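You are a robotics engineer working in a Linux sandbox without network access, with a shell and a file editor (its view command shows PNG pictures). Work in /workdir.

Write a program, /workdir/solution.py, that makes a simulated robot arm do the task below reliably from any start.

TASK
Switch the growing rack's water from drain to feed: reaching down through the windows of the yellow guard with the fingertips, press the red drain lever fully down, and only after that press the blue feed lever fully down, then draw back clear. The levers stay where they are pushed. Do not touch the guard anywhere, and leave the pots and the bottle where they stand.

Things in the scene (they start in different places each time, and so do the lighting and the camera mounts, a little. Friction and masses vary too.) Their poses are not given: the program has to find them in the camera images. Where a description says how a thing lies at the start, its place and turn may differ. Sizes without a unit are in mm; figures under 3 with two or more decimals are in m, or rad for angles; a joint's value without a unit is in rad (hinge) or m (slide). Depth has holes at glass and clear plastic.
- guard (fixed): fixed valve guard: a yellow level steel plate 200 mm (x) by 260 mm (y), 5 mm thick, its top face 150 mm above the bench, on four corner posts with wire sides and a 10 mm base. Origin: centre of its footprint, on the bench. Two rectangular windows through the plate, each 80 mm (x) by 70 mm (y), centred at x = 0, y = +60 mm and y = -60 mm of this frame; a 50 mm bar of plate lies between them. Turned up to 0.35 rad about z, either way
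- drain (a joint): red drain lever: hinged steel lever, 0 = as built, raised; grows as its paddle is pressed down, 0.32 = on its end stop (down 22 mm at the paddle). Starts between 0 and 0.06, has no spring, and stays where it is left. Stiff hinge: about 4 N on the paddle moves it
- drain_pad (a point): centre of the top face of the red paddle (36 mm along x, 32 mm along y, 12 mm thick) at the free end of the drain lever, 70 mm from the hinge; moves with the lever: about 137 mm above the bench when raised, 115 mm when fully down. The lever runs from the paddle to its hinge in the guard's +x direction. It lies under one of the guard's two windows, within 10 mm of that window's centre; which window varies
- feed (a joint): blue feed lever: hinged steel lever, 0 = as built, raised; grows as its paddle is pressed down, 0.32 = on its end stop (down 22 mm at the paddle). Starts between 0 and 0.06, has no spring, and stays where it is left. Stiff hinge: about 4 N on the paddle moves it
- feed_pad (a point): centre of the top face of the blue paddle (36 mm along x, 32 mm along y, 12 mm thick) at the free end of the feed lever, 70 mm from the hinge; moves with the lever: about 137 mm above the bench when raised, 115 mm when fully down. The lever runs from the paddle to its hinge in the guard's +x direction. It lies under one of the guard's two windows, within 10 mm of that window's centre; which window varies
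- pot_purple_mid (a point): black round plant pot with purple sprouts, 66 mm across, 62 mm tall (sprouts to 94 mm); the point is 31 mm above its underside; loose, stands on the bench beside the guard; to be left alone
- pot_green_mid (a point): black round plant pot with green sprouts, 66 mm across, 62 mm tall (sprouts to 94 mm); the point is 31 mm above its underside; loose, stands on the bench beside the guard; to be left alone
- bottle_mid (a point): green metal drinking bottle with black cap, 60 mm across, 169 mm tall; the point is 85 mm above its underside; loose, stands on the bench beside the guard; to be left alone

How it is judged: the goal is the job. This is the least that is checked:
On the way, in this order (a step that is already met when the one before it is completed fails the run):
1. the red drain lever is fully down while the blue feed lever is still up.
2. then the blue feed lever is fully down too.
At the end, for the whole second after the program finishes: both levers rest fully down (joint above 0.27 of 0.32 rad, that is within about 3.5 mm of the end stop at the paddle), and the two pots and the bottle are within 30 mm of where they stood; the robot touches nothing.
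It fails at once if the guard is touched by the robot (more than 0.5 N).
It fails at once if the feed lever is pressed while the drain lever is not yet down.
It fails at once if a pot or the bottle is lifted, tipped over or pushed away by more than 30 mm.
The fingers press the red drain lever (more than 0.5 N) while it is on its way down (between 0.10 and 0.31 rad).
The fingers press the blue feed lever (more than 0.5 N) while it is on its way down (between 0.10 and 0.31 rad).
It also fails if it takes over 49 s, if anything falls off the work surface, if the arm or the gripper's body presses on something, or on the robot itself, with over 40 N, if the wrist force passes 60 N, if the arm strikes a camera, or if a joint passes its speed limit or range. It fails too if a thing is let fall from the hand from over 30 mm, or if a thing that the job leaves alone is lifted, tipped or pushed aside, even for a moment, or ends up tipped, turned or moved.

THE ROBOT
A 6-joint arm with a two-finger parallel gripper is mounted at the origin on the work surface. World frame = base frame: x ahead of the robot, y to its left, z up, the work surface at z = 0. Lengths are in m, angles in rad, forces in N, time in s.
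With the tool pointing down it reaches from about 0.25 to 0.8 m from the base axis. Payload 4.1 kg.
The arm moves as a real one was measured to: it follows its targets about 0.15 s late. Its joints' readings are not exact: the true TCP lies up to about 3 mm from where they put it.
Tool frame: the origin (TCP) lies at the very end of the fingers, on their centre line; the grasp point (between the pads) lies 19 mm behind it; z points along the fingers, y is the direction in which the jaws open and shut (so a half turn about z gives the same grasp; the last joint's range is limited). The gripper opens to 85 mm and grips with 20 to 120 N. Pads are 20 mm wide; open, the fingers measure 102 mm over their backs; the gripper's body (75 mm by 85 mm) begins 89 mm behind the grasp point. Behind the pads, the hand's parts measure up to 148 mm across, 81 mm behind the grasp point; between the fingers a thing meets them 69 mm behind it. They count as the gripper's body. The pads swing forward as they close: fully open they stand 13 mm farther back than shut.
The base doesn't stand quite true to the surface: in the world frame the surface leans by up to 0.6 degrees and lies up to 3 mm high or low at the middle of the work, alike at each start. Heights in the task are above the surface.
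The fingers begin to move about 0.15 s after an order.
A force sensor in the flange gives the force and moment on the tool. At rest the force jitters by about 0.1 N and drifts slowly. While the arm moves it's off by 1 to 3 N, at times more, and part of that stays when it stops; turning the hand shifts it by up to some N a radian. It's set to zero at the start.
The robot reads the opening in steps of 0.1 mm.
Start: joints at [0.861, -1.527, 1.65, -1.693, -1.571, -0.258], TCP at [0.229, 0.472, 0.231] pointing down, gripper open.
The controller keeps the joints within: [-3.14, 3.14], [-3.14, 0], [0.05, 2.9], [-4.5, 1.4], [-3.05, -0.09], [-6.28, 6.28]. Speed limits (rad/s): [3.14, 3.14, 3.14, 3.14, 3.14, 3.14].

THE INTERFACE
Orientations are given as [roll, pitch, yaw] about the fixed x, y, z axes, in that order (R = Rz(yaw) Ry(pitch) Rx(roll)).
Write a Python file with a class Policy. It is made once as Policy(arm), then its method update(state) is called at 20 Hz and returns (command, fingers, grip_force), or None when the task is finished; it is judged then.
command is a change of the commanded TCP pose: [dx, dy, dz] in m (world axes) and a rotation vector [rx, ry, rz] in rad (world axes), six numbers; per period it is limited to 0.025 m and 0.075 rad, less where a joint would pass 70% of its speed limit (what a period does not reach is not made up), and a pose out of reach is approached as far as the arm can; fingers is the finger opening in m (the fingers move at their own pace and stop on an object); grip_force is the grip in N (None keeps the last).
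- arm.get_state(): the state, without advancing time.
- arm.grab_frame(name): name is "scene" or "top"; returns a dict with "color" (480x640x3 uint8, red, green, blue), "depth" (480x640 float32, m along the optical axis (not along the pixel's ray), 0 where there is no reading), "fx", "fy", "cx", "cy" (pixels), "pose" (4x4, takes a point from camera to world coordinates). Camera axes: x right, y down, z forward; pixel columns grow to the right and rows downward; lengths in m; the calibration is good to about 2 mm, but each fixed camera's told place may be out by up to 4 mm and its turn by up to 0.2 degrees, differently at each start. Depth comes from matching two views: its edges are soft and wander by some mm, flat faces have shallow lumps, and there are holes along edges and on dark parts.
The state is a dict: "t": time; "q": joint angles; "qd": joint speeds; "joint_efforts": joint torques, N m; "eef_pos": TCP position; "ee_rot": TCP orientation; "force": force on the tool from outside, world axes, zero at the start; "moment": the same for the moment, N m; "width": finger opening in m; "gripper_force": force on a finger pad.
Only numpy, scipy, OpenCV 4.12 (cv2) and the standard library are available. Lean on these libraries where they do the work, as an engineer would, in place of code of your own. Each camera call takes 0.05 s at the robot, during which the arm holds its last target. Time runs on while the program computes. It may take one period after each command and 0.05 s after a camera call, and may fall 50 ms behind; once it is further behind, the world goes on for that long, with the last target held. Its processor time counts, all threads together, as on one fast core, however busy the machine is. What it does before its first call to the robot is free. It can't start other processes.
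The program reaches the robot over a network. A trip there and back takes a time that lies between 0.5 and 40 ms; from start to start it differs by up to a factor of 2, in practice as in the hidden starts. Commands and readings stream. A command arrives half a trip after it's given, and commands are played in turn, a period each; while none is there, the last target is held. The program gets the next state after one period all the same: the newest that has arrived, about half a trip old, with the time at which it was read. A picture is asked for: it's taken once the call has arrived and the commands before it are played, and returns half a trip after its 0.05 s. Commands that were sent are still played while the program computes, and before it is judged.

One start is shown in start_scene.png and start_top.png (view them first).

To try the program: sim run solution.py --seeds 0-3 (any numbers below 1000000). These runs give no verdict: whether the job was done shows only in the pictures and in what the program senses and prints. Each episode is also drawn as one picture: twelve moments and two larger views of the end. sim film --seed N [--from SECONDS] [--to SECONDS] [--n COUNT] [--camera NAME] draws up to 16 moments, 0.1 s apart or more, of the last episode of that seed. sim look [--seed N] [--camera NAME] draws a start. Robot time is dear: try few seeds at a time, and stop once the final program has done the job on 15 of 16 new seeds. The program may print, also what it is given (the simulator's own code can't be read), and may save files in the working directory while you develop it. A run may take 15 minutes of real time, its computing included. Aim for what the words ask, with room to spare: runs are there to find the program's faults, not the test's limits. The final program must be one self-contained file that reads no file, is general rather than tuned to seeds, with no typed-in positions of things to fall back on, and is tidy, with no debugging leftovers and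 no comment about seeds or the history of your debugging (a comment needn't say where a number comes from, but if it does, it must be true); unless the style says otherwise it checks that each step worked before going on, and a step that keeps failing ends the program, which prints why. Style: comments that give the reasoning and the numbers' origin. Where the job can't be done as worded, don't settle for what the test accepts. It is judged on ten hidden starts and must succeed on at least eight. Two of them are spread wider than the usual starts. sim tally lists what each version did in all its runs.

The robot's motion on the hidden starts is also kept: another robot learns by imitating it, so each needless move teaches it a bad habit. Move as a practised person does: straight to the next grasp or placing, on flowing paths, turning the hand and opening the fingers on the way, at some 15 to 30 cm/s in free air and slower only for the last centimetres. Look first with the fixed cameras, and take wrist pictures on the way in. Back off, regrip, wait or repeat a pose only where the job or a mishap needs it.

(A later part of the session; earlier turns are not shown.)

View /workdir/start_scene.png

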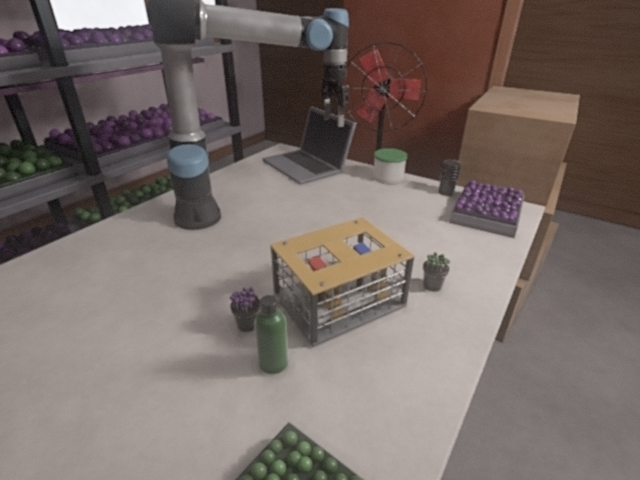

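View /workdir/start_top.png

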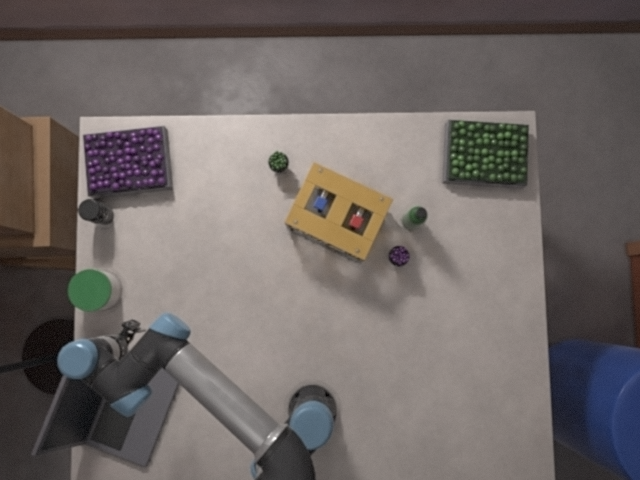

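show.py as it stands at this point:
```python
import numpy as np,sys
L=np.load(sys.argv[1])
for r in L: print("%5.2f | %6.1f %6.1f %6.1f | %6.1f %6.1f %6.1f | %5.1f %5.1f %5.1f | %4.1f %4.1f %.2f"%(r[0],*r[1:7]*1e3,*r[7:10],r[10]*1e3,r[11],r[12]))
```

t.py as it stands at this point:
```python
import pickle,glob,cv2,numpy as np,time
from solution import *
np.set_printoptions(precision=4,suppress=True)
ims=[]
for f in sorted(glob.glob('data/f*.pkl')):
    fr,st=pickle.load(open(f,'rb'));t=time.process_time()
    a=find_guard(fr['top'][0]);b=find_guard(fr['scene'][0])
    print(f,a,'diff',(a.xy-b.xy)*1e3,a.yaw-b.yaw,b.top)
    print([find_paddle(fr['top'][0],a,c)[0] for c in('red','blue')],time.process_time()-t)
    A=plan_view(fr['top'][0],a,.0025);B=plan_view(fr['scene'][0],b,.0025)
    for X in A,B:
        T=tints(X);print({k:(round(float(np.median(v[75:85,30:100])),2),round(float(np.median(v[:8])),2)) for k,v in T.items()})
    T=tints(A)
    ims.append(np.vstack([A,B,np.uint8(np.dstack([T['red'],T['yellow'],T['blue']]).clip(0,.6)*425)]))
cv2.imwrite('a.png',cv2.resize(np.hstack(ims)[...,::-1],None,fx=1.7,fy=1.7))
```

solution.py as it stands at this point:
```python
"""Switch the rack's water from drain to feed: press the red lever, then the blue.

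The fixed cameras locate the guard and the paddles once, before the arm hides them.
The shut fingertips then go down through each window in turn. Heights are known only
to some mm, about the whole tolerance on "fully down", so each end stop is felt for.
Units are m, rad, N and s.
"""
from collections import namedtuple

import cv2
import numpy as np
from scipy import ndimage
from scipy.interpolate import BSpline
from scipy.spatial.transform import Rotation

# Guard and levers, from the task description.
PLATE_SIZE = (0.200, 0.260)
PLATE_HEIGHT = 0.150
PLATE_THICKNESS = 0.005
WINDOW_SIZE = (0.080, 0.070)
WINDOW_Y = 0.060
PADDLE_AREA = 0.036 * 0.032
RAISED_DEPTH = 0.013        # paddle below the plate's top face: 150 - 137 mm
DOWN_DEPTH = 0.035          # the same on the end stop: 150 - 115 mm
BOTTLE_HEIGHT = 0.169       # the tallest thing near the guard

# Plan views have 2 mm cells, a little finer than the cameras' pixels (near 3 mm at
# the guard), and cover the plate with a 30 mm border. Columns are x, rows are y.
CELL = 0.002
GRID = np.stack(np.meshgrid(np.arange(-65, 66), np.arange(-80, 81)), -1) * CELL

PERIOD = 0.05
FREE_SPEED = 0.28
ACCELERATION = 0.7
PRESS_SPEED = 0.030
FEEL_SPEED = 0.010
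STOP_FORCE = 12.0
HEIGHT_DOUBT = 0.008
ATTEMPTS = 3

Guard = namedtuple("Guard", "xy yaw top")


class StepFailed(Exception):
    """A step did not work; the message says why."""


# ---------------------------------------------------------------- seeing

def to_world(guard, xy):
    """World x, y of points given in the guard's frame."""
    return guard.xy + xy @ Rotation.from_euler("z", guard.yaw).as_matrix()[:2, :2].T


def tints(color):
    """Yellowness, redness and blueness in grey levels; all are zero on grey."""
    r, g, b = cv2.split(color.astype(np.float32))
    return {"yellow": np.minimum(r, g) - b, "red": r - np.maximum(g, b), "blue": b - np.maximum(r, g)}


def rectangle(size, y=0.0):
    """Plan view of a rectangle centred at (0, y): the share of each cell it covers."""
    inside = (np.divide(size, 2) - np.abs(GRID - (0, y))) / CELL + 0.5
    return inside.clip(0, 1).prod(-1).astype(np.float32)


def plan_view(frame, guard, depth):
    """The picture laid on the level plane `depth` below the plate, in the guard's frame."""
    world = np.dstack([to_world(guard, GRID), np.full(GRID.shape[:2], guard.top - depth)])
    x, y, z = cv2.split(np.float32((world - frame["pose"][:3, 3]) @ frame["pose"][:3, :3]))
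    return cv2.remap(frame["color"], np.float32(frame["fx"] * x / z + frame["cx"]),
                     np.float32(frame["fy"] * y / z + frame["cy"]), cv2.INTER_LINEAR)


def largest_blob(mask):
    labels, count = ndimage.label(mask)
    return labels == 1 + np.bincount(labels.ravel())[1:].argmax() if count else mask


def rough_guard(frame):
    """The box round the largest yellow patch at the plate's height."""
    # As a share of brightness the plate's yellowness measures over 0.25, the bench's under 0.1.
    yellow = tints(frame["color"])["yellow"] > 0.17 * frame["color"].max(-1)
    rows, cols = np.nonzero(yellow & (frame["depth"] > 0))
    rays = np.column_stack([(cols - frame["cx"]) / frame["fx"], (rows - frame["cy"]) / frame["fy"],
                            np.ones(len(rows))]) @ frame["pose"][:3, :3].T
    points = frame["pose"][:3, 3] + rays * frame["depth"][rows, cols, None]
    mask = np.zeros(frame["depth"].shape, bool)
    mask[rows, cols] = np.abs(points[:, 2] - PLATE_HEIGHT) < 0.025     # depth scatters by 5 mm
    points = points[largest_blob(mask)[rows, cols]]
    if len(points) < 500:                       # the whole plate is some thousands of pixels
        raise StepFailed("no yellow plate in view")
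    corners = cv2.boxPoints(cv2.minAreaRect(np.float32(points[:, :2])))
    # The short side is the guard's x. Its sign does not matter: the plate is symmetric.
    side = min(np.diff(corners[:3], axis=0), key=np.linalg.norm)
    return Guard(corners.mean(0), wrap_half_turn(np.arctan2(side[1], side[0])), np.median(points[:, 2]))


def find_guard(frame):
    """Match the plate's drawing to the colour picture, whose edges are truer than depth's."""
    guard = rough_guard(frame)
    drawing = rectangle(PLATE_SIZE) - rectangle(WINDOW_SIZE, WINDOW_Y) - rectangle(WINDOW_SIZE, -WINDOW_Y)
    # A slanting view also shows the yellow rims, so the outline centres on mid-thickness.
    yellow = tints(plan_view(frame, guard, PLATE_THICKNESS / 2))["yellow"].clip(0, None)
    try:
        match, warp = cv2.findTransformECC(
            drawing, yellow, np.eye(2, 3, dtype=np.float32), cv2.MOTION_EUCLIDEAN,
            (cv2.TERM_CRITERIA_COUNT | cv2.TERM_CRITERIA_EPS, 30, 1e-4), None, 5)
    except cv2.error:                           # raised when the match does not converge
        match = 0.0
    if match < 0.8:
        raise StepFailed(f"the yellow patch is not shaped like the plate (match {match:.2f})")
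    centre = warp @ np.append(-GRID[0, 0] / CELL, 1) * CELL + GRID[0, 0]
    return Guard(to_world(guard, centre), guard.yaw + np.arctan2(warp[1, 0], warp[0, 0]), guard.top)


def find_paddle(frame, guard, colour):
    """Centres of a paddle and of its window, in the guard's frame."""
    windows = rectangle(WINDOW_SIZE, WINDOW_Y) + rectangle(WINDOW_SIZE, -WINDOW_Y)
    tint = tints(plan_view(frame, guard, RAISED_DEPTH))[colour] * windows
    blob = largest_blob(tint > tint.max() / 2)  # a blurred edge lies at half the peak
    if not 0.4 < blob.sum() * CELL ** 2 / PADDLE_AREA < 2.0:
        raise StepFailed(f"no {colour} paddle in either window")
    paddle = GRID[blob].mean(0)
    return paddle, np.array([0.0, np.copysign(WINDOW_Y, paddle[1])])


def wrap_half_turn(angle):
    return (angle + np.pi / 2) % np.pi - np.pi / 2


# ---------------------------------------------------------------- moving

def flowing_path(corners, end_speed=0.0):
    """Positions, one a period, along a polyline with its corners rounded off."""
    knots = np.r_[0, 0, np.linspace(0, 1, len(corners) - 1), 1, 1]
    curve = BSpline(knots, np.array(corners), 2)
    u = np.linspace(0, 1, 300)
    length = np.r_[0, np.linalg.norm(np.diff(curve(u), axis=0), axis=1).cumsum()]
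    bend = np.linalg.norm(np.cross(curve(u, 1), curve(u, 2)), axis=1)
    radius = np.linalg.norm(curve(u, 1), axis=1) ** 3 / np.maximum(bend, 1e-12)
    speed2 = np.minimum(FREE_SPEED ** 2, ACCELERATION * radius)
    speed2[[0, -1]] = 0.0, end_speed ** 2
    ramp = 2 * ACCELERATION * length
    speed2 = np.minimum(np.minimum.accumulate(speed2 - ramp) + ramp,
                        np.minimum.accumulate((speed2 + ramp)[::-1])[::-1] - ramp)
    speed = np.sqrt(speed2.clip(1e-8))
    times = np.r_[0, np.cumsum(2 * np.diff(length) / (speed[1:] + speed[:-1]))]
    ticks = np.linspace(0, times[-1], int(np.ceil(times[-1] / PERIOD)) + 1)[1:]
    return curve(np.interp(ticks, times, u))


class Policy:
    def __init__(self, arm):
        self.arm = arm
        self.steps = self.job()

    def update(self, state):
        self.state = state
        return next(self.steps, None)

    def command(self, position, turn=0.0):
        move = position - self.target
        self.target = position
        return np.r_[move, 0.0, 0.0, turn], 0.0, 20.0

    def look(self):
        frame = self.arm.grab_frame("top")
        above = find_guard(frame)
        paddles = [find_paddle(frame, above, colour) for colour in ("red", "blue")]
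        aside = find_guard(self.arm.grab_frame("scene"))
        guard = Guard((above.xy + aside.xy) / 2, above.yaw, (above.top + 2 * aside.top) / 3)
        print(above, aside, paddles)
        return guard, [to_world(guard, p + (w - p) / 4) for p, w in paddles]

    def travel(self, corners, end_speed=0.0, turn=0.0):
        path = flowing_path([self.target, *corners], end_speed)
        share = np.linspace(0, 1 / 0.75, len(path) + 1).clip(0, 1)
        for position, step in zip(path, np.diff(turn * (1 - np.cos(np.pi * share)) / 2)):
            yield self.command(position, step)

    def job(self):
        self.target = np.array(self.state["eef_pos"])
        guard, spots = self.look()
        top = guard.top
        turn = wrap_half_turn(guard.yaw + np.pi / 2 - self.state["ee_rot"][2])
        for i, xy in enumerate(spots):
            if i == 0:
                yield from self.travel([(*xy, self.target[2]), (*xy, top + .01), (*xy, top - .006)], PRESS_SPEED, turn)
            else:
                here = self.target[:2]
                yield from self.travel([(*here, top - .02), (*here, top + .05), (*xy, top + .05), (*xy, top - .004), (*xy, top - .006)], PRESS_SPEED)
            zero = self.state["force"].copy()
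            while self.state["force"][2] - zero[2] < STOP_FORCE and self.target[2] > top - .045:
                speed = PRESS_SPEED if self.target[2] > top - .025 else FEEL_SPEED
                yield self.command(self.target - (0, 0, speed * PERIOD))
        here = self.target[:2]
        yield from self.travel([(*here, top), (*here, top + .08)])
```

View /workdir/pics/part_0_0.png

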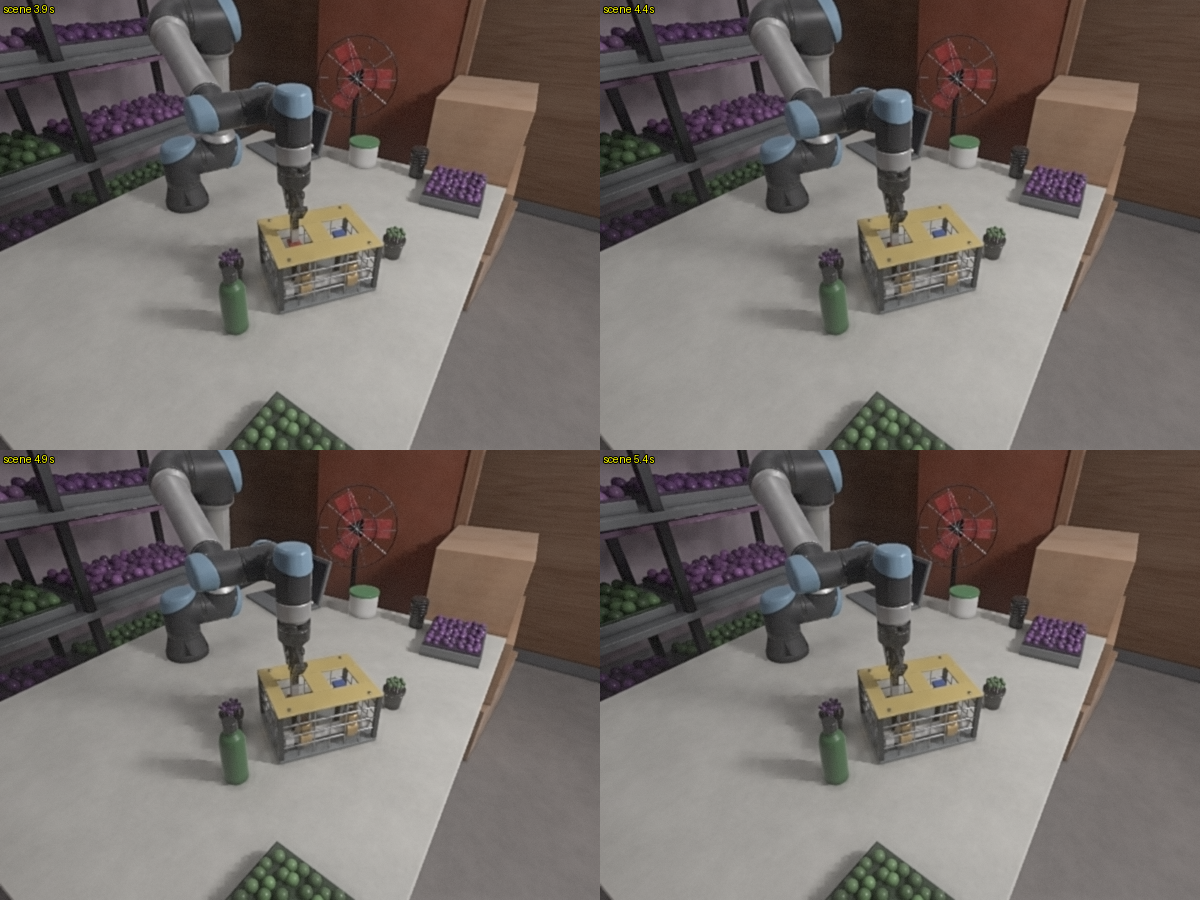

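```bash
cd /workdir; python3 - <<'E'
s=open('solution.py').read()
s=s.replace("import BSpline","import BSpline, CubicHermiteSpline")
a=s.index('PERIOD = ');b=s.index('Guard = named')
s=s[:a]+'''# Heights of the fingertips above the plate's top face.
ENTRY = 0.008               # a press begins here: still clear if the height is some mm out
HOP = 0.050                 # top of the arc over the bar between the windows
CLEAR = 0.080               # the hand ends here, well above the bottle too
FLOOR = -DOWN_DEPTH - 0.010  # no end stop can lie this deep, and the hand widens further up

PERIOD = 0.05
FREE_SPEED = 0.28
ACCELERATION = 0.7          # gentle enough that the lagging arm hardly cuts corners
TURN_STEP = 0.06            # per period; under the controller's 0.075, so none is lost
GRIP = 20.0                 # the least there is: the fingers only hold each other

# The press slows as it goes. Against the end stop the force was measured to grow by
# 9 N per mm commanded, so at 12 mm/s the arm's 0.15 s lag adds no more than some 16 N.
ENTRY_SPEED = 0.12
TOUCH_SPEED = 0.04
STOP_SPEED = 0.012
TOUCH_FORCE = 2.0           # half of the 4 N that move a lever
STOP_FORCES = (10.0, 14.0, 18.0)    # well over those 4 N, and firmer at each new try

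# Of the paddle's 22 mm, a lever may start 4 mm down, and the fingertips' edge meets
# the tilted paddle 3 mm above its centre: they travel 15 mm or more.
TILT_RISE = 0.003
LEAST_STROKE = 0.015
HEIGHT_DOUBT = 0.004        # the cameras' and the arm's errors in height, together

'''+s[b:]
s=s[:s.index('# ---------------------------------------------------------------- moving')]
s=s.replace('''def wrap_half_turn(angle):
''','''def survey(arm):
    """The guard, and the world x, y at which to press the red and the blue paddle."""
    frame = arm.grab_frame("top")
    views = [find_guard(frame)]
    # Only the top camera sees the paddles whole. In the guard's frame its own error cancels.
    red, blue = (find_paddle(frame, views[0], colour) for colour in ("red", "blue"))
    if red[1] * blue[1] > 0:
        raise StepFailed("both paddles seem to lie in the same window")
    try:
        views.append(find_guard(arm.grab_frame("scene")))
    except StepFailed as why:
        print(f"scene camera: {why}; using the top camera alone")
    # Each camera may be out by some 10 mm (4 mm, and 0.2 degrees over up to 1.5 m).
    # Their errors are independent, so the mean is better than either.
    if np.linalg.norm(views[0].xy - views[-1].xy) > 0.020:
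        raise StepFailed("the cameras disagree on where the guard stands")
    # The bench lies within some mm of z = 0, so the plate's stated height counts as a view.
    guard = Guard(np.mean([view.xy for view in views], axis=0), views[0].yaw,
                  np.mean([view.top for view in views] + [PLATE_HEIGHT]))
    # Aiming a quarter of the way to the window's centre gives up 2.5 mm of paddle at
    # most, for that much more room at the window's edge.
    aims = [0.75 * paddle + 0.25 * np.array([0.0, np.copysign(WINDOW_Y, paddle[1])])
            for paddle in (red, blue)]
    return guard, to_world(guard, np.array(aims))


def wrap_half_turn(angle):
    """The angle nearest zero that differs from this one by half turns."""
''')
s=s.replace('''    """Centres of a paddle and of its window, in the guard's frame."""''','''    """Centre of the paddle of this colour, in the guard's frame."""''')
s=s.replace('''    paddle = GRID[blob].mean(0)
    return paddle, np.array([0.0, np.copysign(WINDOW_Y, paddle[1])])
''','''    return GRID[blob].mean(0)
''')
s=s.replace("    if match < 0.8:\n","    if match < 0.8:                             # an open view of the plate scores over 0.9\n")
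s+='''# ---------------------------------------------------------------- moving

def flowing_path(corners, end_speed):
    """Positions, one a period, from rest along a polyline with its corners rounded off.

    A quadratic B-spline stays inside its corners and is straight where three are in line.
    """
    knots = np.r_[0, 0, np.linspace(0, 1, len(corners) - 1), 1, 1]
    curve = BSpline(knots, np.array(corners), 2)
    u = np.linspace(0, 1, 400)
    length = np.r_[0, np.linalg.norm(np.diff(curve(u), axis=0), axis=1).cumsum()]
    bend = np.linalg.norm(np.cross(curve(u, 1), curve(u, 2)), axis=1)
    radius = np.linalg.norm(curve(u, 1), axis=1) ** 3 / np.maximum(bend, 1e-12)
    # v^2 is at most a r in a bend, and changes by at most 2 a s over a distance s.
    squared = np.minimum(FREE_SPEED ** 2, ACCELERATION * radius)
    squared[[0, -1]] = 0.0, end_speed ** 2
    ramp = 2 * ACCELERATION * length
    speeding_up = np.minimum.accumulate(squared - ramp) + ramp
    braking = np.minimum.accumulate((squared + ramp)[::-1])[::-1] - ramp
    speed = np.sqrt(np.minimum(speeding_up, braking).clip(1e-8))
    times = np.r_[0, np.cumsum(2 * np.diff(length) / (speed[1:] + speed[:-1]))]
    ticks = np.linspace(0, times[-1], int(np.ceil(times[-1] / PERIOD)) + 1)[1:]
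    return curve(np.interp(CubicHermiteSpline(times, length, speed)(ticks), length, u))


class Policy:
    """The job is a generator that yields one command a period and reads self.state."""

    def __init__(self, arm):
        self.arm = arm
        self.state = arm.get_state()
        # Commands are increments, so the commanded pose is summed up here. The hand
        # starts pointing down and only ever turns about the vertical.
        self.target = np.array(self.state["eef_pos"])
        self.yaw = self.state["ee_rot"][2]
        self.top = self.press_yaw = None
        self.steps = self.job()

    def update(self, state):
        self.state = state
        try:
            return next(self.steps, None)
        except StepFailed as why:
            print(f"stopped: {why}")
            return None

    def job(self):
        guard, (drain, feed) = self.look()
        self.top = guard.top
        # The hand is widest across its jaws, so they lie along the windows' long side.
        self.press_yaw = self.yaw + wrap_half_turn(guard.yaw + np.pi / 2 - self.yaw)
        try:
            yield from self.approach(drain)
            yield from self.press("drain")
            yield from self.hop(feed)
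            yield from self.press("feed")
        except StepFailed:
            yield from self.rise(CLEAR)         # never leave the fingers in the guard
            raise
        yield from self.rise(CLEAR)
        yield from self.confirm(lambda: self.state["eef_pos"][2] > self.top + HOP,
                                "the hand did not come clear of the guard")
        print("done: both levers are down and the hand is clear")

    def look(self):
        for _ in range(3):
            try:
                return survey(self.arm)
            except StepFailed as why:
                print(f"looking: {why}")
        raise StepFailed("could not find the guard and its levers")

    def approach(self, spot):
        """Come in level, 60 mm over the bottle, and curve down over the last stretch."""
        height = BOTTLE_HEIGHT + 0.060
        lead_in = spot + 0.3 * (self.target[:2] - spot)
        yield from self.swoop([(*lead_in, height)], spot, height)

    def hop(self, spot):
        """Go straight up out of one window and arc over the bar to the other."""
        here, height = self.target[:2], self.top + HOP
        yield from self.swoop([(*here, self.top - RAISED_DEPTH), (*here, height)], spot, height)

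    def swoop(self, corners, spot, height):
        """Go by the corners to the mouth of a window, arriving on the way down."""
        # Three corners in line make the last 2 cm or more plumb, in which the lag dies out.
        plumb = [(*spot, z) for z in (height, self.top + ENTRY + 0.003, self.top + ENTRY)]
        yield from self.travel(corners + plumb, ENTRY_SPEED)

    def rise(self, height):
        end = np.append(self.target[:2], self.top + height)
        yield from self.travel([(self.target + end) / 2, end])

    def press(self, name):
        """Press the lever under the fingertips until it is felt to be on its end stop."""
        first_touch = -np.inf
        for attempt, stop_force in enumerate(STOP_FORCES):
            if attempt:
                yield from self.rise(ENTRY)
            yield from self.confirm(self.lined_up, f"the hand is not shut and over the {name} lever")
            touch, stop = yield from self.push_down(stop_force)
            first_touch = max(first_touch, touch)
            if stop is None:
                print(f"{name} lever: no end stop felt")
                continue
            # A whole stroke shows that this is the end stop. So does the right depth,
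            # should the sensor's error have hidden the light first touch.
            stroke = first_touch - stop
            felt = f"{-1000 * stop:.1f} mm below the plate, after a stroke of {1000 * stroke:.1f} mm"
            if stroke > LEAST_STROKE or stop < -DOWN_DEPTH + TILT_RISE + HEIGHT_DOUBT:
                print(f"{name} lever: on its end stop {felt}")
                return
            print(f"{name} lever: stuck {felt}")
        raise StepFailed(f"the {name} lever would not go fully down")

    def push_down(self, stop_force):
        """Descend until the force is reached. Returns the heights of touch and stop, or
        None for the stop if the floor came first."""
        unloaded, touch = [], -np.inf
        while self.target[2] > self.top + FLOOR:
            height = self.state["eef_pos"][2] - self.top
            # Moving shifts the sensor's zero, so it is taken afresh just above the paddle.
            if height > -RAISED_DEPTH / 2 or not unloaded:
                unloaded.append(self.state["force"][2])
            load = self.state["force"][2] - np.median(unloaded)
            # A touch counts only as long as the load stays on, which a jolt's does not.
            touch = max(touch, height) if load > TOUCH_FORCE else -np.inf
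            if load > stop_force:
                return touch, height
            # Be slowest before the stop can come, by the cameras or by the touch.
            near_stop = max(-DOWN_DEPTH + TILT_RISE + HEIGHT_DOUBT, min(touch, 0.0) - LEAST_STROKE)
            speed = np.interp(self.target[2] - self.top,
                              [near_stop, near_stop + 0.004, HEIGHT_DOUBT - RAISED_DEPTH, ENTRY],
                              [STOP_SPEED, TOUCH_SPEED, TOUCH_SPEED, ENTRY_SPEED])
            yield self.command(self.target - (0.0, 0.0, speed * PERIOD), self.press_yaw)
        return touch, None

    def lined_up(self):
        """Whether the hand is shut, square to the window and where it was sent."""
        return (self.state["width"] < 0.003
                and abs(wrap_half_turn(self.state["ee_rot"][2] - self.press_yaw)) < 0.1
                and np.linalg.norm(self.state["eef_pos"][:2] - self.target[:2]) < 0.006)

    def confirm(self, condition, why):
        """Go on at once if the condition holds; else hold still for up to a second."""
        for _ in range(round(1.0 / PERIOD)):
            if condition():
                return
            yield self.command(self.target, self.press_yaw)
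        raise StepFailed(why)

    def travel(self, corners, end_speed=0.0):
        """Follow a rounded path, easing into the pressing yaw over its first three quarters."""
        path = flowing_path([self.target, *corners], end_speed)
        share = np.linspace(0, 1 / 0.75, len(path)).clip(0, 1)
        yaws = self.yaw + (self.press_yaw - self.yaw) * (1 - np.cos(np.pi * share)) / 2
        for position, yaw in zip(path, yaws):
            yield self.command(position, yaw)

    def command(self, position, yaw):
        """One period's step to this pose. The fingers shut on the way in and stay shut."""
        move = position - self.target
        turn = np.clip(yaw - self.yaw, -TURN_STEP, TURN_STEP)
        self.target, self.yaw = position, self.yaw + turn
        return np.r_[move, 0.0, 0.0, turn], 0.0, GRIP
'''
open('solution.py','w').write(s)
E
cat solution.py logtail.py > dev.py; sim run dev.py --seeds 1-3
cat solution.py - > prof.py <<'E'

_P=Policy
class Policy(_P):
    def job(self):
        import pickle
        self.press_yaw=2.3
        end=np.array([.68,-.40,.45])
        yield from self.travel([(.6,.1,.45),end])
        for _ in range(15): yield self.command(self.target,self.press_yaw)
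        pickle.dump(([self.arm.grab_frame('scene') for _ in range(3)],self.state),open('/workdir/data/prof.pkl','wb'))
E
sim run prof.py --seeds 0
python3 - <<'E'
import pickle,cv2,numpy as np
from scipy.spatial.transform import Rotation as R
fs,st=pickle.load(open('/workdir/data/prof.pkl','rb'));F=fs[0];print(st['eef_pos'])
c=np.uint8(np.mean([f['color'] for f in fs],0))
M=R.from_euler('xyz',st['ee_rot']).as_matrix()
Y,Z=np.meshgrid(np.arange(-70,70,.2),np.arange(-110,10,.2))
W=st['eef_pos']+(Y[...,None]*M[:,1]+Z[...,None]*M[:,2])/1e3
P=(W-F['pose'][:3,3])@F['pose'][:3,:3]
im=cv2.remap(c,np.float32(F['fx']*P[...,0]/P[...,2]+F['cx']),np.float32(F['fy']*P[...,1]/P[...,2]+F['cy']),cv2.INTER_CUBIC)
for z in(0,-35,-45): cv2.line(im,(0,(110+z)*5),(700,(110+z)*5),(255,0,0),1)
for y in range(-40,41,20): cv2.line(im,((70+y)*5,300),((70+y)*5,600),(0,255,0),1)
cv2.imwrite('/workdir/a.png',np.hstack([im,cv2.resize(c,(800,600))])[...,::-1])
E
```

View /workdir/a.png

```text
seed 1: ran (9.06 s)
  peaks (forces smoothed over 0.04 s; joint_speed as a share of its limit): {'wrist_N': 18.14, 'joint_speed': 0.37}
  printed:
    drain lever: on its end stop 33.4 mm below the plate, after a stroke of 20.6 mm
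    feed lever: on its end stop 32.8 mm below the plate, after a stroke of 20.1 mm
    done: both levers are down and the hand is clear
    log 511792
seed 2: ran (9.05 s)
  peaks (forces smoothed over 0.04 s; joint_speed as a share of its limit): {'wrist_N': 25.38, 'joint_speed': 0.36}
  printed:
    drain lever: on its end stop 34.7 mm below the plate, after a stroke of 17.7 mm
    feed lever: on its end stop 34.7 mm below the plate, after a stroke of 17.8 mm
    done: both levers are down and the hand is clear
    log 427665
seed 3: ran (9.56 s)
  peaks (forces smoothed over 0.04 s; joint_speed as a share of its limit): {'wrist_N': 25.17, 'joint_speed': 0.34}
  printed:
    drain lever: on its end stop 33.4 mm below the plate, after a stroke of 20.5 mm
    feed lever: on its end stop 32.8 mm below the plate, after a stroke of 17.9 mm
    done: both levers are down and the hand is clear
    log 446342
seed 1 drawn, picture: /workdir/pics/film_12_1.png
seed 2 drawn, picture: /workdir/pics/film_12_2.png
seed 3 drawn, picture: /workdir/pics/film_12_3.png
3 run
seed 0: ran (6.31 s)
  peaks (forces smoothed over 0.04 s; joint_speed as a share of its limit): {'wrist_N': 1.1, 'joint_speed': 0.6}
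seed 0 drawn, picture: /workdir/pics/film_13_0.png
1 run
[ 0.63584326 -0.37403782  0.40412849]
```

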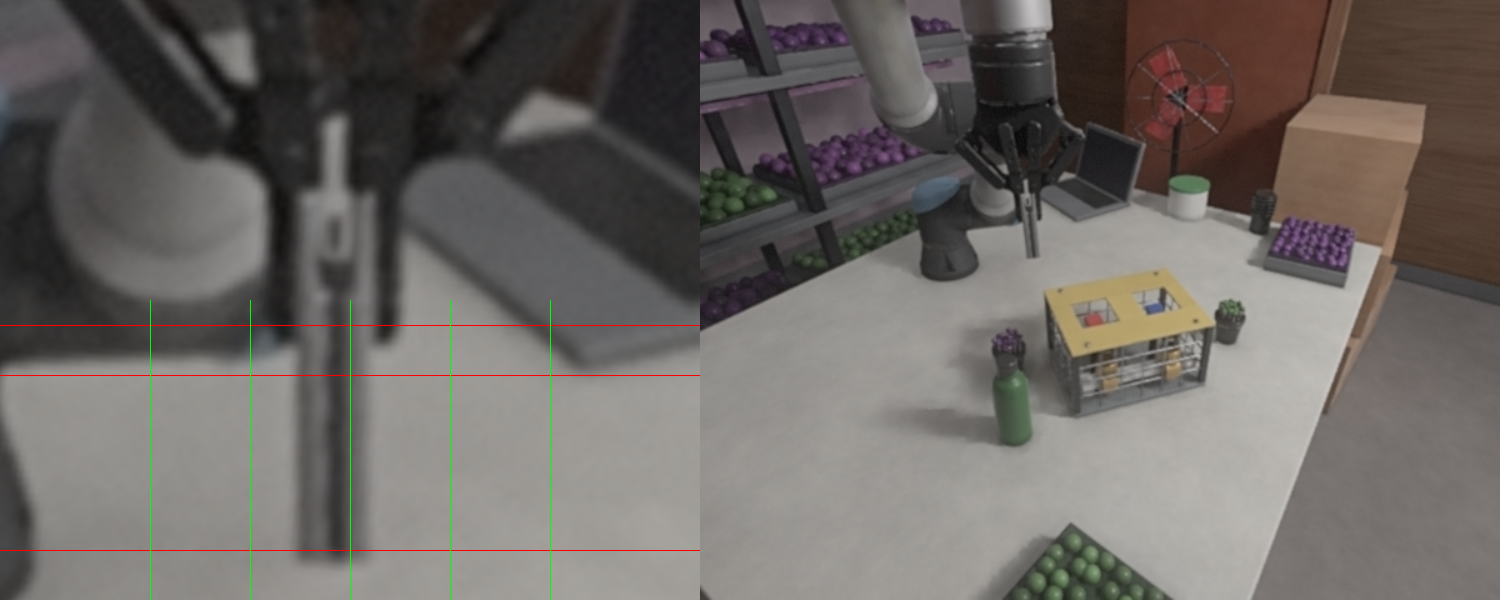

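```bash
cd /workdir; python3 show.py data/log427665.npy | awk 'NR<8||NR>30'
```

```bash
cd /workdir; python3 - <<'E'
s=open('solution.py').read()
a=s.index("    # Aiming a quarter");b=s.index("def wrap_half_turn")
s=s[:a]+"    return guard, to_world(guard, np.array([red, blue]))\n\n\n"+s[b:]
s=s.replace('"""The guard, and the world x, y at which to press the red and the blue paddle."""','"""The guard, and the world x, y of the red and the blue paddle\'s centres."""')
s=s.replace("the tilted paddle 3 mm above its centre","the tilted paddle up to 3 mm above its centre")
s=s.replace("FLOOR = -DOWN_DEPTH - 0.010  # no end stop can lie this deep, and the hand widens further up","FLOOR = -0.047              # 12 mm past the end stop, beyond any error in height")
s=s.replace('''        """Descend until the force is reached. Returns the heights of touch and stop, or
        None for the stop if the floor came first."""''','''        """Descend until the force is reached; return the heights of the touch and the stop.

        The stop is None if the floor came first.
        """''')
open('solution.py','w').write(s)
E
cat > t2.py <<'E'
# offline: lighting stress on saved frames, and failure paths against a toy arm
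import pickle,glob,numpy as np
import solution as S
rng=np.random.default_rng(0)
class A:
    def __init__(s,fr,st,g=1): s.fr,s.st,s.g=fr,st,g
    def get_state(s): return s.st
    def grab_frame(s,n):
        F=dict(s.fr[n][rng.integers(3)]);F['color']=np.uint8((F['color']*s.g+rng.normal(0,1.5,(480,640,1))).clip(0,255));return F
for g in [(1,1,1),(.5,.5,.5),(1.4,1.4,1.4),(1.08,1,.88),(1.05,1.05,.85),(.9,1,1.12),(1.1,.93,1.05)]:
    e=[]
    for f in sorted(glob.glob('data/f*.pkl')):
        fr,st=pickle.load(open(f,'rb'));ref=S.survey(A(fr,st))[1]
        try:e.append(round(abs(S.survey(A(fr,st,np.array(g)))[1]-ref).max()*1e3,1))
        except S.StepFailed as x:e.append(str(x))
    print(g,*e)
for name,fz in dict(ok=lambda z:4*(z<.135)+9e3*max(0,.116-z),jam=lambda z:9e3*max(0,.133-z),miss=lambda z:0,stiff=lambda z:11*(z<.135)+9e3*max(0,.116-z)).items():
    st=dict(pickle.load(open(f,'rb'))[1]);p=S.Policy(A(fr,st));n=0;print('--',name)
    while (r:=p.update(st)) is not None:
        st=dict(st,eef_pos=st['eef_pos']+r[0][:3],ee_rot=st['ee_rot']+r[0][3:],width=0);st['force']=np.array([0,0,fz(st['eef_pos'][2])]);n+=1
    print(n*.05,st['eef_pos'])
E
python3 t2.py
```

```text
 0.00 |  229.5  471.5  231.1 |  229.2  472.3  231.2 |   0.0   0.0   0.0 | 85.4  0.0 1.12
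 0.15 |  230.5  469.1  231.1 |  229.2  472.3  231.2 |  -0.1   0.1   0.0 | 85.4  0.0 1.12
 0.20 |  232.2  465.0  231.1 |  229.3  472.1  231.2 |  -0.4   0.2  -0.3 | 85.4  0.0 1.12
 0.25 |  234.5  459.4  231.1 |  229.6  471.4  231.1 |   0.0   0.1   0.2 | 85.4  0.0 1.12
 0.30 |  237.5  452.1  231.0 |  230.2  469.7  231.0 |  -0.5   0.8  -0.5 | 79.5  0.0 1.12
 0.35 |  241.2  443.2  231.0 |  231.5  466.7  231.1 |  -0.8   0.6  -0.4 | 72.0  0.0 1.12
 0.40 |  245.5  432.7  230.9 |  233.4  462.3  231.0 |  -0.7   1.1  -0.5 | 64.5  0.0 1.13
 1.60 |  373.2  123.1  229.2 |  353.2  173.6  229.5 |   0.3   1.8  -0.4 |  0.0  0.0 1.52
 1.65 |  378.5  110.2  229.1 |  358.5  160.7  229.4 |  -0.1   1.1  -0.1 |  0.0  0.0 1.54
 1.70 |  383.8   97.3  229.1 |  363.8  147.7  229.4 |   0.2   0.5  -0.6 |  0.0  0.0 1.55
 1.75 |  389.1   84.3  229.0 |  369.1  134.8  229.3 |   0.1   0.1  -0.5 |  0.0  0.0 1.57
 1.80 |  394.5   71.4  229.0 |  374.5  121.9  229.2 |  -0.2   1.0  -0.2 |  0.0  0.0 1.58
 1.85 |  399.8   58.5  229.0 |  379.8  109.0  229.2 |   0.2   1.2  -0.5 |  0.0  0.0 1.59
 1.90 |  405.1   45.5  228.8 |  385.1   96.1  229.1 |  -0.4   0.8   1.4 |  0.0  0.0 1.60
 1.95 |  410.5   32.6  227.9 |  390.5   83.2  229.1 |  -1.3   1.1  -0.2 |  0.0  0.0 1.61
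 2.00 |  415.7   20.0  226.2 |  395.8   70.3  229.1 |  -1.1   1.9  -0.4 |  0.0  0.0 1.61
 2.05 |  420.2    8.9  223.5 |  401.1   57.3  228.8 |   0.3   0.3   0.4 |  0.0  0.0 1.62
 2.10 |  424.0   -0.2  219.9 |  406.4   44.5  228.2 |   0.6   0.9  -0.1 |  0.0  0.0 1.62
 2.15 |  426.9   -7.2  215.5 |  411.6   32.0  226.9 |  -0.0   0.2   0.1 |  0.0  0.0 1.62
 2.20 |  428.9  -12.1  210.6 |  416.3   20.4  224.9 |   0.0   1.0  -0.2 |  0.0  0.0 1.62
 2.25 |  430.2  -15.3  205.2 |  420.4   10.2  222.0 |  -0.5  -0.3   0.7 |  0.0  0.0 1.62
 2.30 |  430.9  -17.0  199.1 |  423.8    1.7  218.3 |   1.1   0.0   0.6 |  0.0  0.0 1.62
 2.35 |  431.0  -17.3  191.9 |  426.4   -5.0  214.0 |   0.6   0.6   0.6 |  0.0  0.0 1.62
 2.40 |  431.0  -17.3  183.2 |  428.3  -10.0  209.1 |  -0.1   0.3   1.0 |  0.0  0.0 1.62
 2.45 |  431.0  -17.3  173.2 |  429.6  -13.3  203.5 |   0.2   0.2   0.6 |  0.0  0.0 1.62
 2.50 |  431.0  -17.3  164.6 |  430.5  -15.2  196.9 |   0.2   0.2   0.8 |  0.0  0.0 1.62
 2.55 |  431.0  -17.3  157.7 |  430.9  -16.3  189.2 |  -0.3   0.2   1.1 |  0.0  0.0 1.62
 2.60 |  431.0  -17.3  151.7 |  431.1  -16.8  180.8 |   0.5   0.3   0.7 |  0.0  0.0 1.62
 2.65 |  431.0  -17.3  147.1 |  431.2  -17.1  172.5 |   0.2   1.0  -0.4 |  0.0  0.0 1.62
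 2.70 |  431.0  -17.3  143.6 |  431.2  -17.2  164.9 |  -0.1   0.2   0.1 |  0.0  0.0 1.62
 2.75 |  431.0  -17.3  140.9 |  431.1  -17.3  158.2 |   0.3   1.4  -0.8 |  0.0  0.0 1.62
 2.80 |  431.0  -17.3  138.9 |  431.1  -17.3  152.6 |  -0.3   0.7  -0.9 |  0.0  0.0 1.62
 2.85 |  431.0  -17.3  136.9 |  431.0  -17.3  148.1 |  -0.3   0.9  -0.4 |  0.0  0.0 1.62
 2.90 |  431.0  -17.3  134.9 |  431.0  -17.3  144.5 |  -0.3   1.1  -0.4 |  0.0  0.0 1.62
 2.95 |  431.0  -17.3  132.9 |  431.0  -17.3  141.6 |   0.0   0.2   0.3 |  0.0  0.0 1.62
 3.00 |  431.0  -17.3  130.9 |  431.0  -17.3  139.2 |   0.4   0.4   0.7 |  0.0  0.0 1.62
 3.05 |  431.0  -17.3  128.9 |  431.1  -17.3  136.9 |   0.1   0.1   0.6 |  0.0  0.0 1.62
 3.10 |  431.0  -17.3  126.9 |  431.1  -17.3  134.8 |   0.3   0.7   0.1 |  0.0  0.0 1.62
 3.15 |  431.0  -17.3  124.9 |  431.0  -17.3  132.8 |  -2.1   0.8   4.9 |  0.0  1.9 1.62
 3.20 |  431.0  -17.3  123.2 |  431.0  -17.3  130.8 |  -3.0   0.5   4.7 |  0.0  1.9 1.62
 3.25 |  431.0  -17.3  122.1 |  431.0  -17.4  128.8 |  -3.0   0.3   4.4 |  0.0  1.9 1.62
 3.30 |  431.0  -17.3  121.3 |  430.9  -17.4  126.8 |  -2.8   0.1   4.3 |  0.0  1.9 1.62
 3.35 |  431.0  -17.3  120.7 |  430.9  -17.4  125.1 |  -2.2   0.1   4.3 |  0.0  1.9 1.62
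 3.40 |  431.0  -17.3  120.1 |  431.0  -17.4  123.7 |  -2.2   0.4   4.4 | -0.0  2.1 1.62
 3.45 |  431.0  -17.3  119.5 |  431.0  -17.4  122.5 |  -3.0   0.5   4.3 | -0.0  2.1 1.62
 3.50 |  431.0  -17.3  118.9 |  430.9  -17.4  121.7 |  -2.9   0.1   4.5 | -0.0  2.1 1.62
 3.55 |  431.0  -17.3  118.3 |  430.9  -17.4  120.9 |  -2.9   0.1   4.5 | -0.0  2.0 1.62
 3.60 |  431.0  -17.3  117.7 |  430.9  -17.4  120.2 |  -3.1   0.3   4.7 | -0.0  2.0 1.62
 3.65 |  431.0  -17.3  117.1 |  430.9  -17.4  119.6 |  -3.2   0.1   4.2 | -0.0  2.0 1.62
 3.70 |  431.0  -17.3  116.5 |  430.9  -17.4  119.0 |  -3.3   0.2   4.4 | -0.0  2.0 1.62
 3.75 |  431.0  -17.3  115.9 |  430.9  -17.4  118.3 |  -3.5   0.4   4.6 | -0.0  2.0 1.62
 3.80 |  431.0  -17.3  115.3 |  430.9  -17.4  117.7 |  -3.1   0.5   4.7 | -0.0  2.0 1.62
 3.85 |  431.0  -17.3  114.7 |  430.9  -17.4  117.1 |  -3.2   0.6   4.7 | -0.0  2.0 1.62
 3.90 |  431.0  -17.3  114.1 |  430.9  -17.4  116.5 |  -3.0   0.4   4.3 | -0.0  2.0 1.62
 3.95 |  431.0  -17.3  113.5 |  430.9  -17.4  115.9 |  -2.7   0.6   4.4 | -0.0  2.0 1.62
 4.00 |  431.0  -17.3  112.9 |  431.0  -17.4  115.4 |  -2.8   0.9   7.9 | -0.0  4.0 1.62
 4.05 |  431.0  -17.3  113.8 |  431.2  -17.4  115.0 |  -5.6   1.6  16.5 | -0.0  8.4 1.62
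 4.10 |  431.0  -17.3  116.4 |  431.3  -17.4  114.8 |  -8.4   2.7  23.9 | -0.0 12.3 1.62
 4.15 |  431.0  -17.3  120.7 |  431.4  -17.4  114.7 |  -9.8   3.3  25.5 | -0.0 13.1 1.62
 4.20 |  431.0  -17.3  126.7 |  431.2  -17.4  115.1 |  -7.1   1.8  13.4 | -0.0  7.0 1.62
 4.25 |  431.0  -17.3  134.5 |  430.9  -17.3  116.2 |   0.3   0.7  -0.9 | -0.0  0.0 1.62
 4.30 |  431.0  -17.3  144.0 |  430.9  -17.2  119.0 |   0.7   0.5  -1.2 |  0.0  0.0 1.62
 4.35 |  431.0  -17.3  154.7 |  430.9  -17.3  123.6 |  -0.1   0.8  -1.6 |  0.0  0.0 1.62
 4.40 |  431.0  -17.3  164.0 |  430.9  -17.3  129.8 |  -0.1   0.8  -1.6 |  0.0  0.0 1.62
 4.45 |  431.0  -17.1  171.7 |  431.1  -17.3  137.7 |   0.3   1.4  -1.1 |  0.0  0.0 1.62
 4.50 |  431.0  -15.5  178.1 |  431.2  -17.4  146.6 |  -0.9   1.8   0.6 |  0.0  0.0 1.62
 4.55 |  430.9  -12.5  183.6 |  431.3  -17.3  155.5 |   0.3   0.8  -0.3 |  0.0  0.0 1.62
 4.60 |  430.8   -7.7  188.4 |  431.4  -17.0  163.7 |   0.5  -0.0   0.3 |  0.0  0.0 1.62
 4.65 |  430.6   -1.0  192.5 |  431.4  -15.9  171.1 |   0.4  -0.7   0.4 |  0.0  0.0 1.62
 4.70 |  430.3    8.0  195.8 |  431.3  -13.6  177.5 |   0.3  -0.8   0.6 |  0.0  0.0 1.62
 4.75 |  430.0   19.0  198.2 |  431.2   -9.9  183.0 |   0.4  -0.5  -0.0 |  0.0  0.0 1.62
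 4.80 |  429.7   31.9  199.4 |  431.0   -4.6  187.8 |   0.5  -0.3  -0.1 |  0.0  0.0 1.62
 4.85 |  429.3   45.8  199.7 |  430.8    2.7  191.8 |   0.5  -0.3  -0.3 |  0.0  0.0 1.62
 4.90 |  428.9   59.5  199.2 |  430.7   12.0  194.9 |  -0.0  -1.0   0.1 |  0.0  0.0 1.62
 4.95 |  428.5   71.5  198.1 |  430.4   23.0  197.0 |   0.1  -0.3  -0.3 |  0.0  0.0 1.62
 5.00 |  428.2   81.7  196.4 |  430.2   35.2  198.2 |  -0.4  -0.2  -1.7 |  0.0  0.0 1.62
 5.05 |  428.0   90.0  193.9 |  429.9   47.8  198.5 |  -0.6   0.5  -0.0 |  0.0  0.0 1.62
 5.10 |  427.8   96.2  190.7 |  429.5   59.9  198.1 |   1.0   0.0  -0.9 |  0.0  0.0 1.62
 5.15 |  427.7  100.0  187.0 |  429.1   70.9  197.0 |  -0.4   0.3  -0.0 |  0.0  0.0 1.62
 5.20 |  427.7  101.9  183.1 |  428.8   80.4  195.2 |   0.2   1.2  -0.7 |  0.0  0.0 1.62
 5.25 |  427.7  102.3  178.4 |  428.4   88.1  192.6 |   0.7   1.6   0.4 |  0.0  0.0 1.62
 5.30 |  427.7  102.3  172.3 |  428.2   93.7  189.5 |  -0.1   1.6  -0.1 |  0.0  0.0 1.62
 5.35 |  427.7  102.3  164.5 |  428.0   97.5  185.9 |  -0.1   1.4   0.5 |  0.0  0.0 1.62
 5.40 |  427.7  102.3  157.7 |  428.0   99.7  181.6 |  -0.0   1.6   1.0 |  0.0  0.0 1.62
 5.45 |  427.7  102.3  151.7 |  427.9  101.0  176.2 |   0.2   0.4   0.5 |  0.0  0.0 1.62
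 5.50 |  427.7  102.3  147.1 |  427.9  101.6  170.0 |  -0.8   0.6   0.3 |  0.0  0.0 1.62
 5.55 |  427.7  102.3  143.6 |  427.9  101.9  163.6 |  -0.2   0.6   0.3 |  0.0  0.0 1.62
 5.60 |  427.7  102.3  140.9 |  427.8  102.1  157.6 |   0.2   1.3   0.1 |  0.0  0.0 1.62
 5.65 |  427.7  102.3  138.9 |  427.7  102.2  152.3 |   0.1   1.0  -0.5 |  0.0  0.0 1.62
 5.70 |  427.7  102.3  136.9 |  427.7  102.2  147.9 |   0.6   0.5   0.3 |  0.0  0.0 1.62
 5.75 |  427.7  102.3  134.9 |  427.6  102.2  144.4 |   0.3   0.2   0.0 |  0.0  0.0 1.62
 5.80 |  427.7  102.3  132.9 |  427.6  102.3  141.6 |   0.3   0.6   0.3 |  0.0  0.0 1.62
 5.85 |  427.7  102.3  130.9 |  427.7  102.3  139.2 |  -0.0   0.1   0.4 |  0.0  0.0 1.62
 5.90 |  427.7  102.3  128.9 |  427.7  102.3  136.9 |   0.1   0.6   0.4 |  0.0  0.0 1.62
 5.95 |  427.7  102.3  126.9 |  427.7  102.3  134.8 |  -0.1   0.8   0.1 |  0.0  0.0 1.62
 6.00 |  427.7  102.3  124.9 |  427.7  102.3  132.8 |  -2.6   0.5   4.2 |  0.0  1.8 1.62
 6.05 |  427.7  102.3  123.2 |  427.6  102.3  130.7 |  -3.6   0.7   4.7 |  0.0  1.8 1.62
 6.10 |  427.7  102.3  122.1 |  427.6  102.3  128.7 |  -2.9   0.8   4.0 |  0.0  1.8 1.62
 6.15 |  427.7  102.3  121.3 |  427.6  102.3  126.8 |  -2.9   1.0   4.0 |  0.0  1.8 1.62
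 6.20 |  427.7  102.3  120.7 |  427.6  102.3  125.0 |  -1.9   0.7   3.7 |  0.0  1.9 1.62
 6.25 |  427.7  102.3  120.1 |  427.6  102.3  123.7 |  -2.2  -0.0   4.1 | -0.0  2.0 1.62
 6.30 |  427.7  102.3  119.5 |  427.6  102.3  122.5 |  -2.0   0.0   3.8 | -0.0  2.0 1.62
 6.35 |  427.7  102.3  118.9 |  427.5  102.3  121.6 |  -2.8   0.7   4.1 | -0.0  2.0 1.62
 6.40 |  427.7  102.3  118.3 |  427.5  102.3  120.9 |  -3.3   0.1   4.0 | -0.0  2.0 1.62
 6.45 |  427.7  102.3  117.7 |  427.5  102.3  120.2 |  -3.1   0.4   4.3 | -0.0  1.9 1.62
 6.50 |  427.7  102.3  117.1 |  427.5  102.3  119.6 |  -3.4   0.1   3.6 | -0.0  1.9 1.62
 6.55 |  427.7  102.3  116.5 |  427.5  102.3  118.9 |  -2.9   0.4   3.8 | -0.0  1.9 1.62
 6.60 |  427.7  102.3  115.9 |  427.5  102.3  118.3 |  -3.5   0.0   3.7 | -0.0  1.9 1.62
 6.65 |  427.7  102.3  115.3 |  427.5  102.3  117.7 |  -3.1   0.3   3.5 | -0.0  1.9 1.62
 6.70 |  427.7  102.3  114.7 |  427.5  102.3  117.1 |  -2.6   0.4   3.7 | -0.0  1.9 1.62
 6.75 |  427.7  102.3  114.1 |  427.6  102.3  116.5 |  -2.3   0.7   3.8 | -0.0  1.9 1.62
 6.80 |  427.7  102.3  113.5 |  427.6  102.3  115.9 |  -2.0   0.6   3.6 | -0.0  1.9 1.62
 6.85 |  427.7  102.3  112.9 |  427.6  102.3  115.3 |  -2.3   0.4   5.3 | -0.0  2.7 1.62
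 6.90 |  427.7  102.3  113.7 |  427.8  102.3  115.0 |  -5.3   0.9  14.6 | -0.0  7.4 1.62
 6.95 |  427.7  102.3  116.2 |  428.0  102.3  114.7 |  -7.9   1.0  21.5 | -0.0 11.2 1.62
 7.00 |  427.7  102.3  120.2 |  428.0  102.3  114.7 |  -9.2   1.0  23.4 | -0.0 12.2 1.62
 7.05 |  427.7  102.3  125.9 |  427.8  102.3  115.0 |  -6.6   0.6  12.4 | -0.0  6.6 1.62
 7.10 |  427.7  102.3  133.2 |  427.5  102.3  116.0 |  -0.0   0.5  -0.7 | -0.0  0.0 1.62
 7.15 |  427.7  102.3  142.0 |  427.5  102.3  118.6 |   0.7   0.8  -0.5 |  0.0  0.0 1.62
 7.20 |  427.7  102.3  152.6 |  427.5  102.3  122.9 |   0.1   0.4  -1.2 |  0.0  0.0 1.62
 7.25 |  427.7  102.3  164.7 |  427.6  102.3  128.8 |  -0.3   0.3  -1.0 |  0.0  0.0 1.62
 7.30 |  427.7  102.3  178.0 |  427.6  102.3  136.2 |   0.7   0.5  -0.8 |  0.0  0.0 1.62
 7.35 |  427.7  102.3  190.1 |  427.7  102.3  145.3 |  -0.7   1.1  -1.4 |  0.0  0.0 1.62
 7.40 |  427.7  102.3  200.6 |  427.9  102.3  155.9 |  -0.2   0.6  -1.0 |  0.0  0.0 1.62
 7.45 |  427.7  102.3  209.5 |  428.1  102.2  167.5 |   0.3   0.1  -0.6 |  0.0  0.0 1.62
 7.50 |  427.7  102.3  216.8 |  428.2  102.2  179.1 |   0.7   0.6  -0.3 |  0.0  0.0 1.62
 7.55 |  427.7  102.3  222.4 |  428.3  102.2  190.1 |   0.6   0.5   0.6 |  0.0  0.0 1.62
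 7.60 |  427.7  102.3  226.5 |  428.3  102.2  199.9 |   0.5   0.3   0.8 |  0.0  0.0 1.62
 7.65 |  427.7  102.3  228.9 |  428.2  102.2  208.4 |   0.1   0.1   0.3 |  0.0  0.0 1.62
 7.70 |  427.7  102.3  229.7 |  428.1  102.2  215.4 |   0.4   1.0  -0.1 |  0.0  0.0 1.62
 7.75 |  427.7  102.3  229.7 |  428.1  102.2  220.8 |   0.2   0.6  -0.3 |  0.0  0.0 1.62
```

```text
(1, 1, 1) 0.1 0.2 0.3 0.2 0.4 0.3 0.3 0.2
(0.5, 0.5, 0.5) 0.1 0.0 0.7 0.1 0.3 0.4 0.3 0.3
(1.4, 1.4, 1.4) 0.1 0.1 0.6 0.3 0.4 0.1 0.3 0.3
(1.08, 1, 0.88) 0.7 0.6 0.5 0.9 0.4 0.7 0.5 0.8
(1.05, 1.05, 0.85) 0.9 0.9 0.8 1.3 1.0 0.8 1.0 no blue paddle in either window
(0.9, 1, 1.12) 1.1 1.2 1.0 1.3 1.1 0.7 1.5 1.0
scene camera: no yellow plate in view; using the top camera alone
scene camera: no yellow plate in view; using the top camera alone
scene camera: no yellow plate in view; using the top camera alone
scene camera: the yellow patch is not shaped like the plate (match 0.53); using the top camera alone
scene camera: no yellow plate in view; using the top camera alone
(1.1, 0.93, 1.05) 1.7 0.8 2.9 1.1 3.8 0.7 2.3 1.7
-- ok
drain lever: on its end stop 33.8 mm below the plate, after a stroke of 18.9 mm
feed lever: on its end stop 33.8 mm below the plate, after a stroke of 18.9 mm
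done: both levers are down and the hand is clear
7.45 [ 0.53934357 -0.14129483  0.22891115]
-- jam
drain lever: stuck 18.8 mm below the plate, after a stroke of 2.0 mm
drain lever: stuck 18.8 mm below the plate, after a stroke of 2.0 mm
drain lever: stuck 18.8 mm below the plate, after a stroke of 2.0 mm
stopped: the drain lever would not go fully down
5.75 [ 0.572251   -0.02531469  0.22884911]
-- miss
drain lever: no end stop felt
drain lever: no end stop felt
drain lever: no end stop felt
stopped: the drain lever would not go fully down
11.950000000000001 [ 0.57211512 -0.02520134  0.22867244]
-- stiff
drain lever: stuck 14.8 mm below the plate, after a stroke of 0.0 mm
drain lever: on its end stop 33.8 mm below the plate, after a stroke of 18.9 mm
feed lever: stuck 14.8 mm below the plate, after a stroke of 0.0 mm
feed lever: on its end stop 33.8 mm below the plate, after a stroke of 18.9 mm
done: both levers are down and the hand is clear
8.950000000000001 [ 0.53937511 -0.14111912  0.22884943]
```

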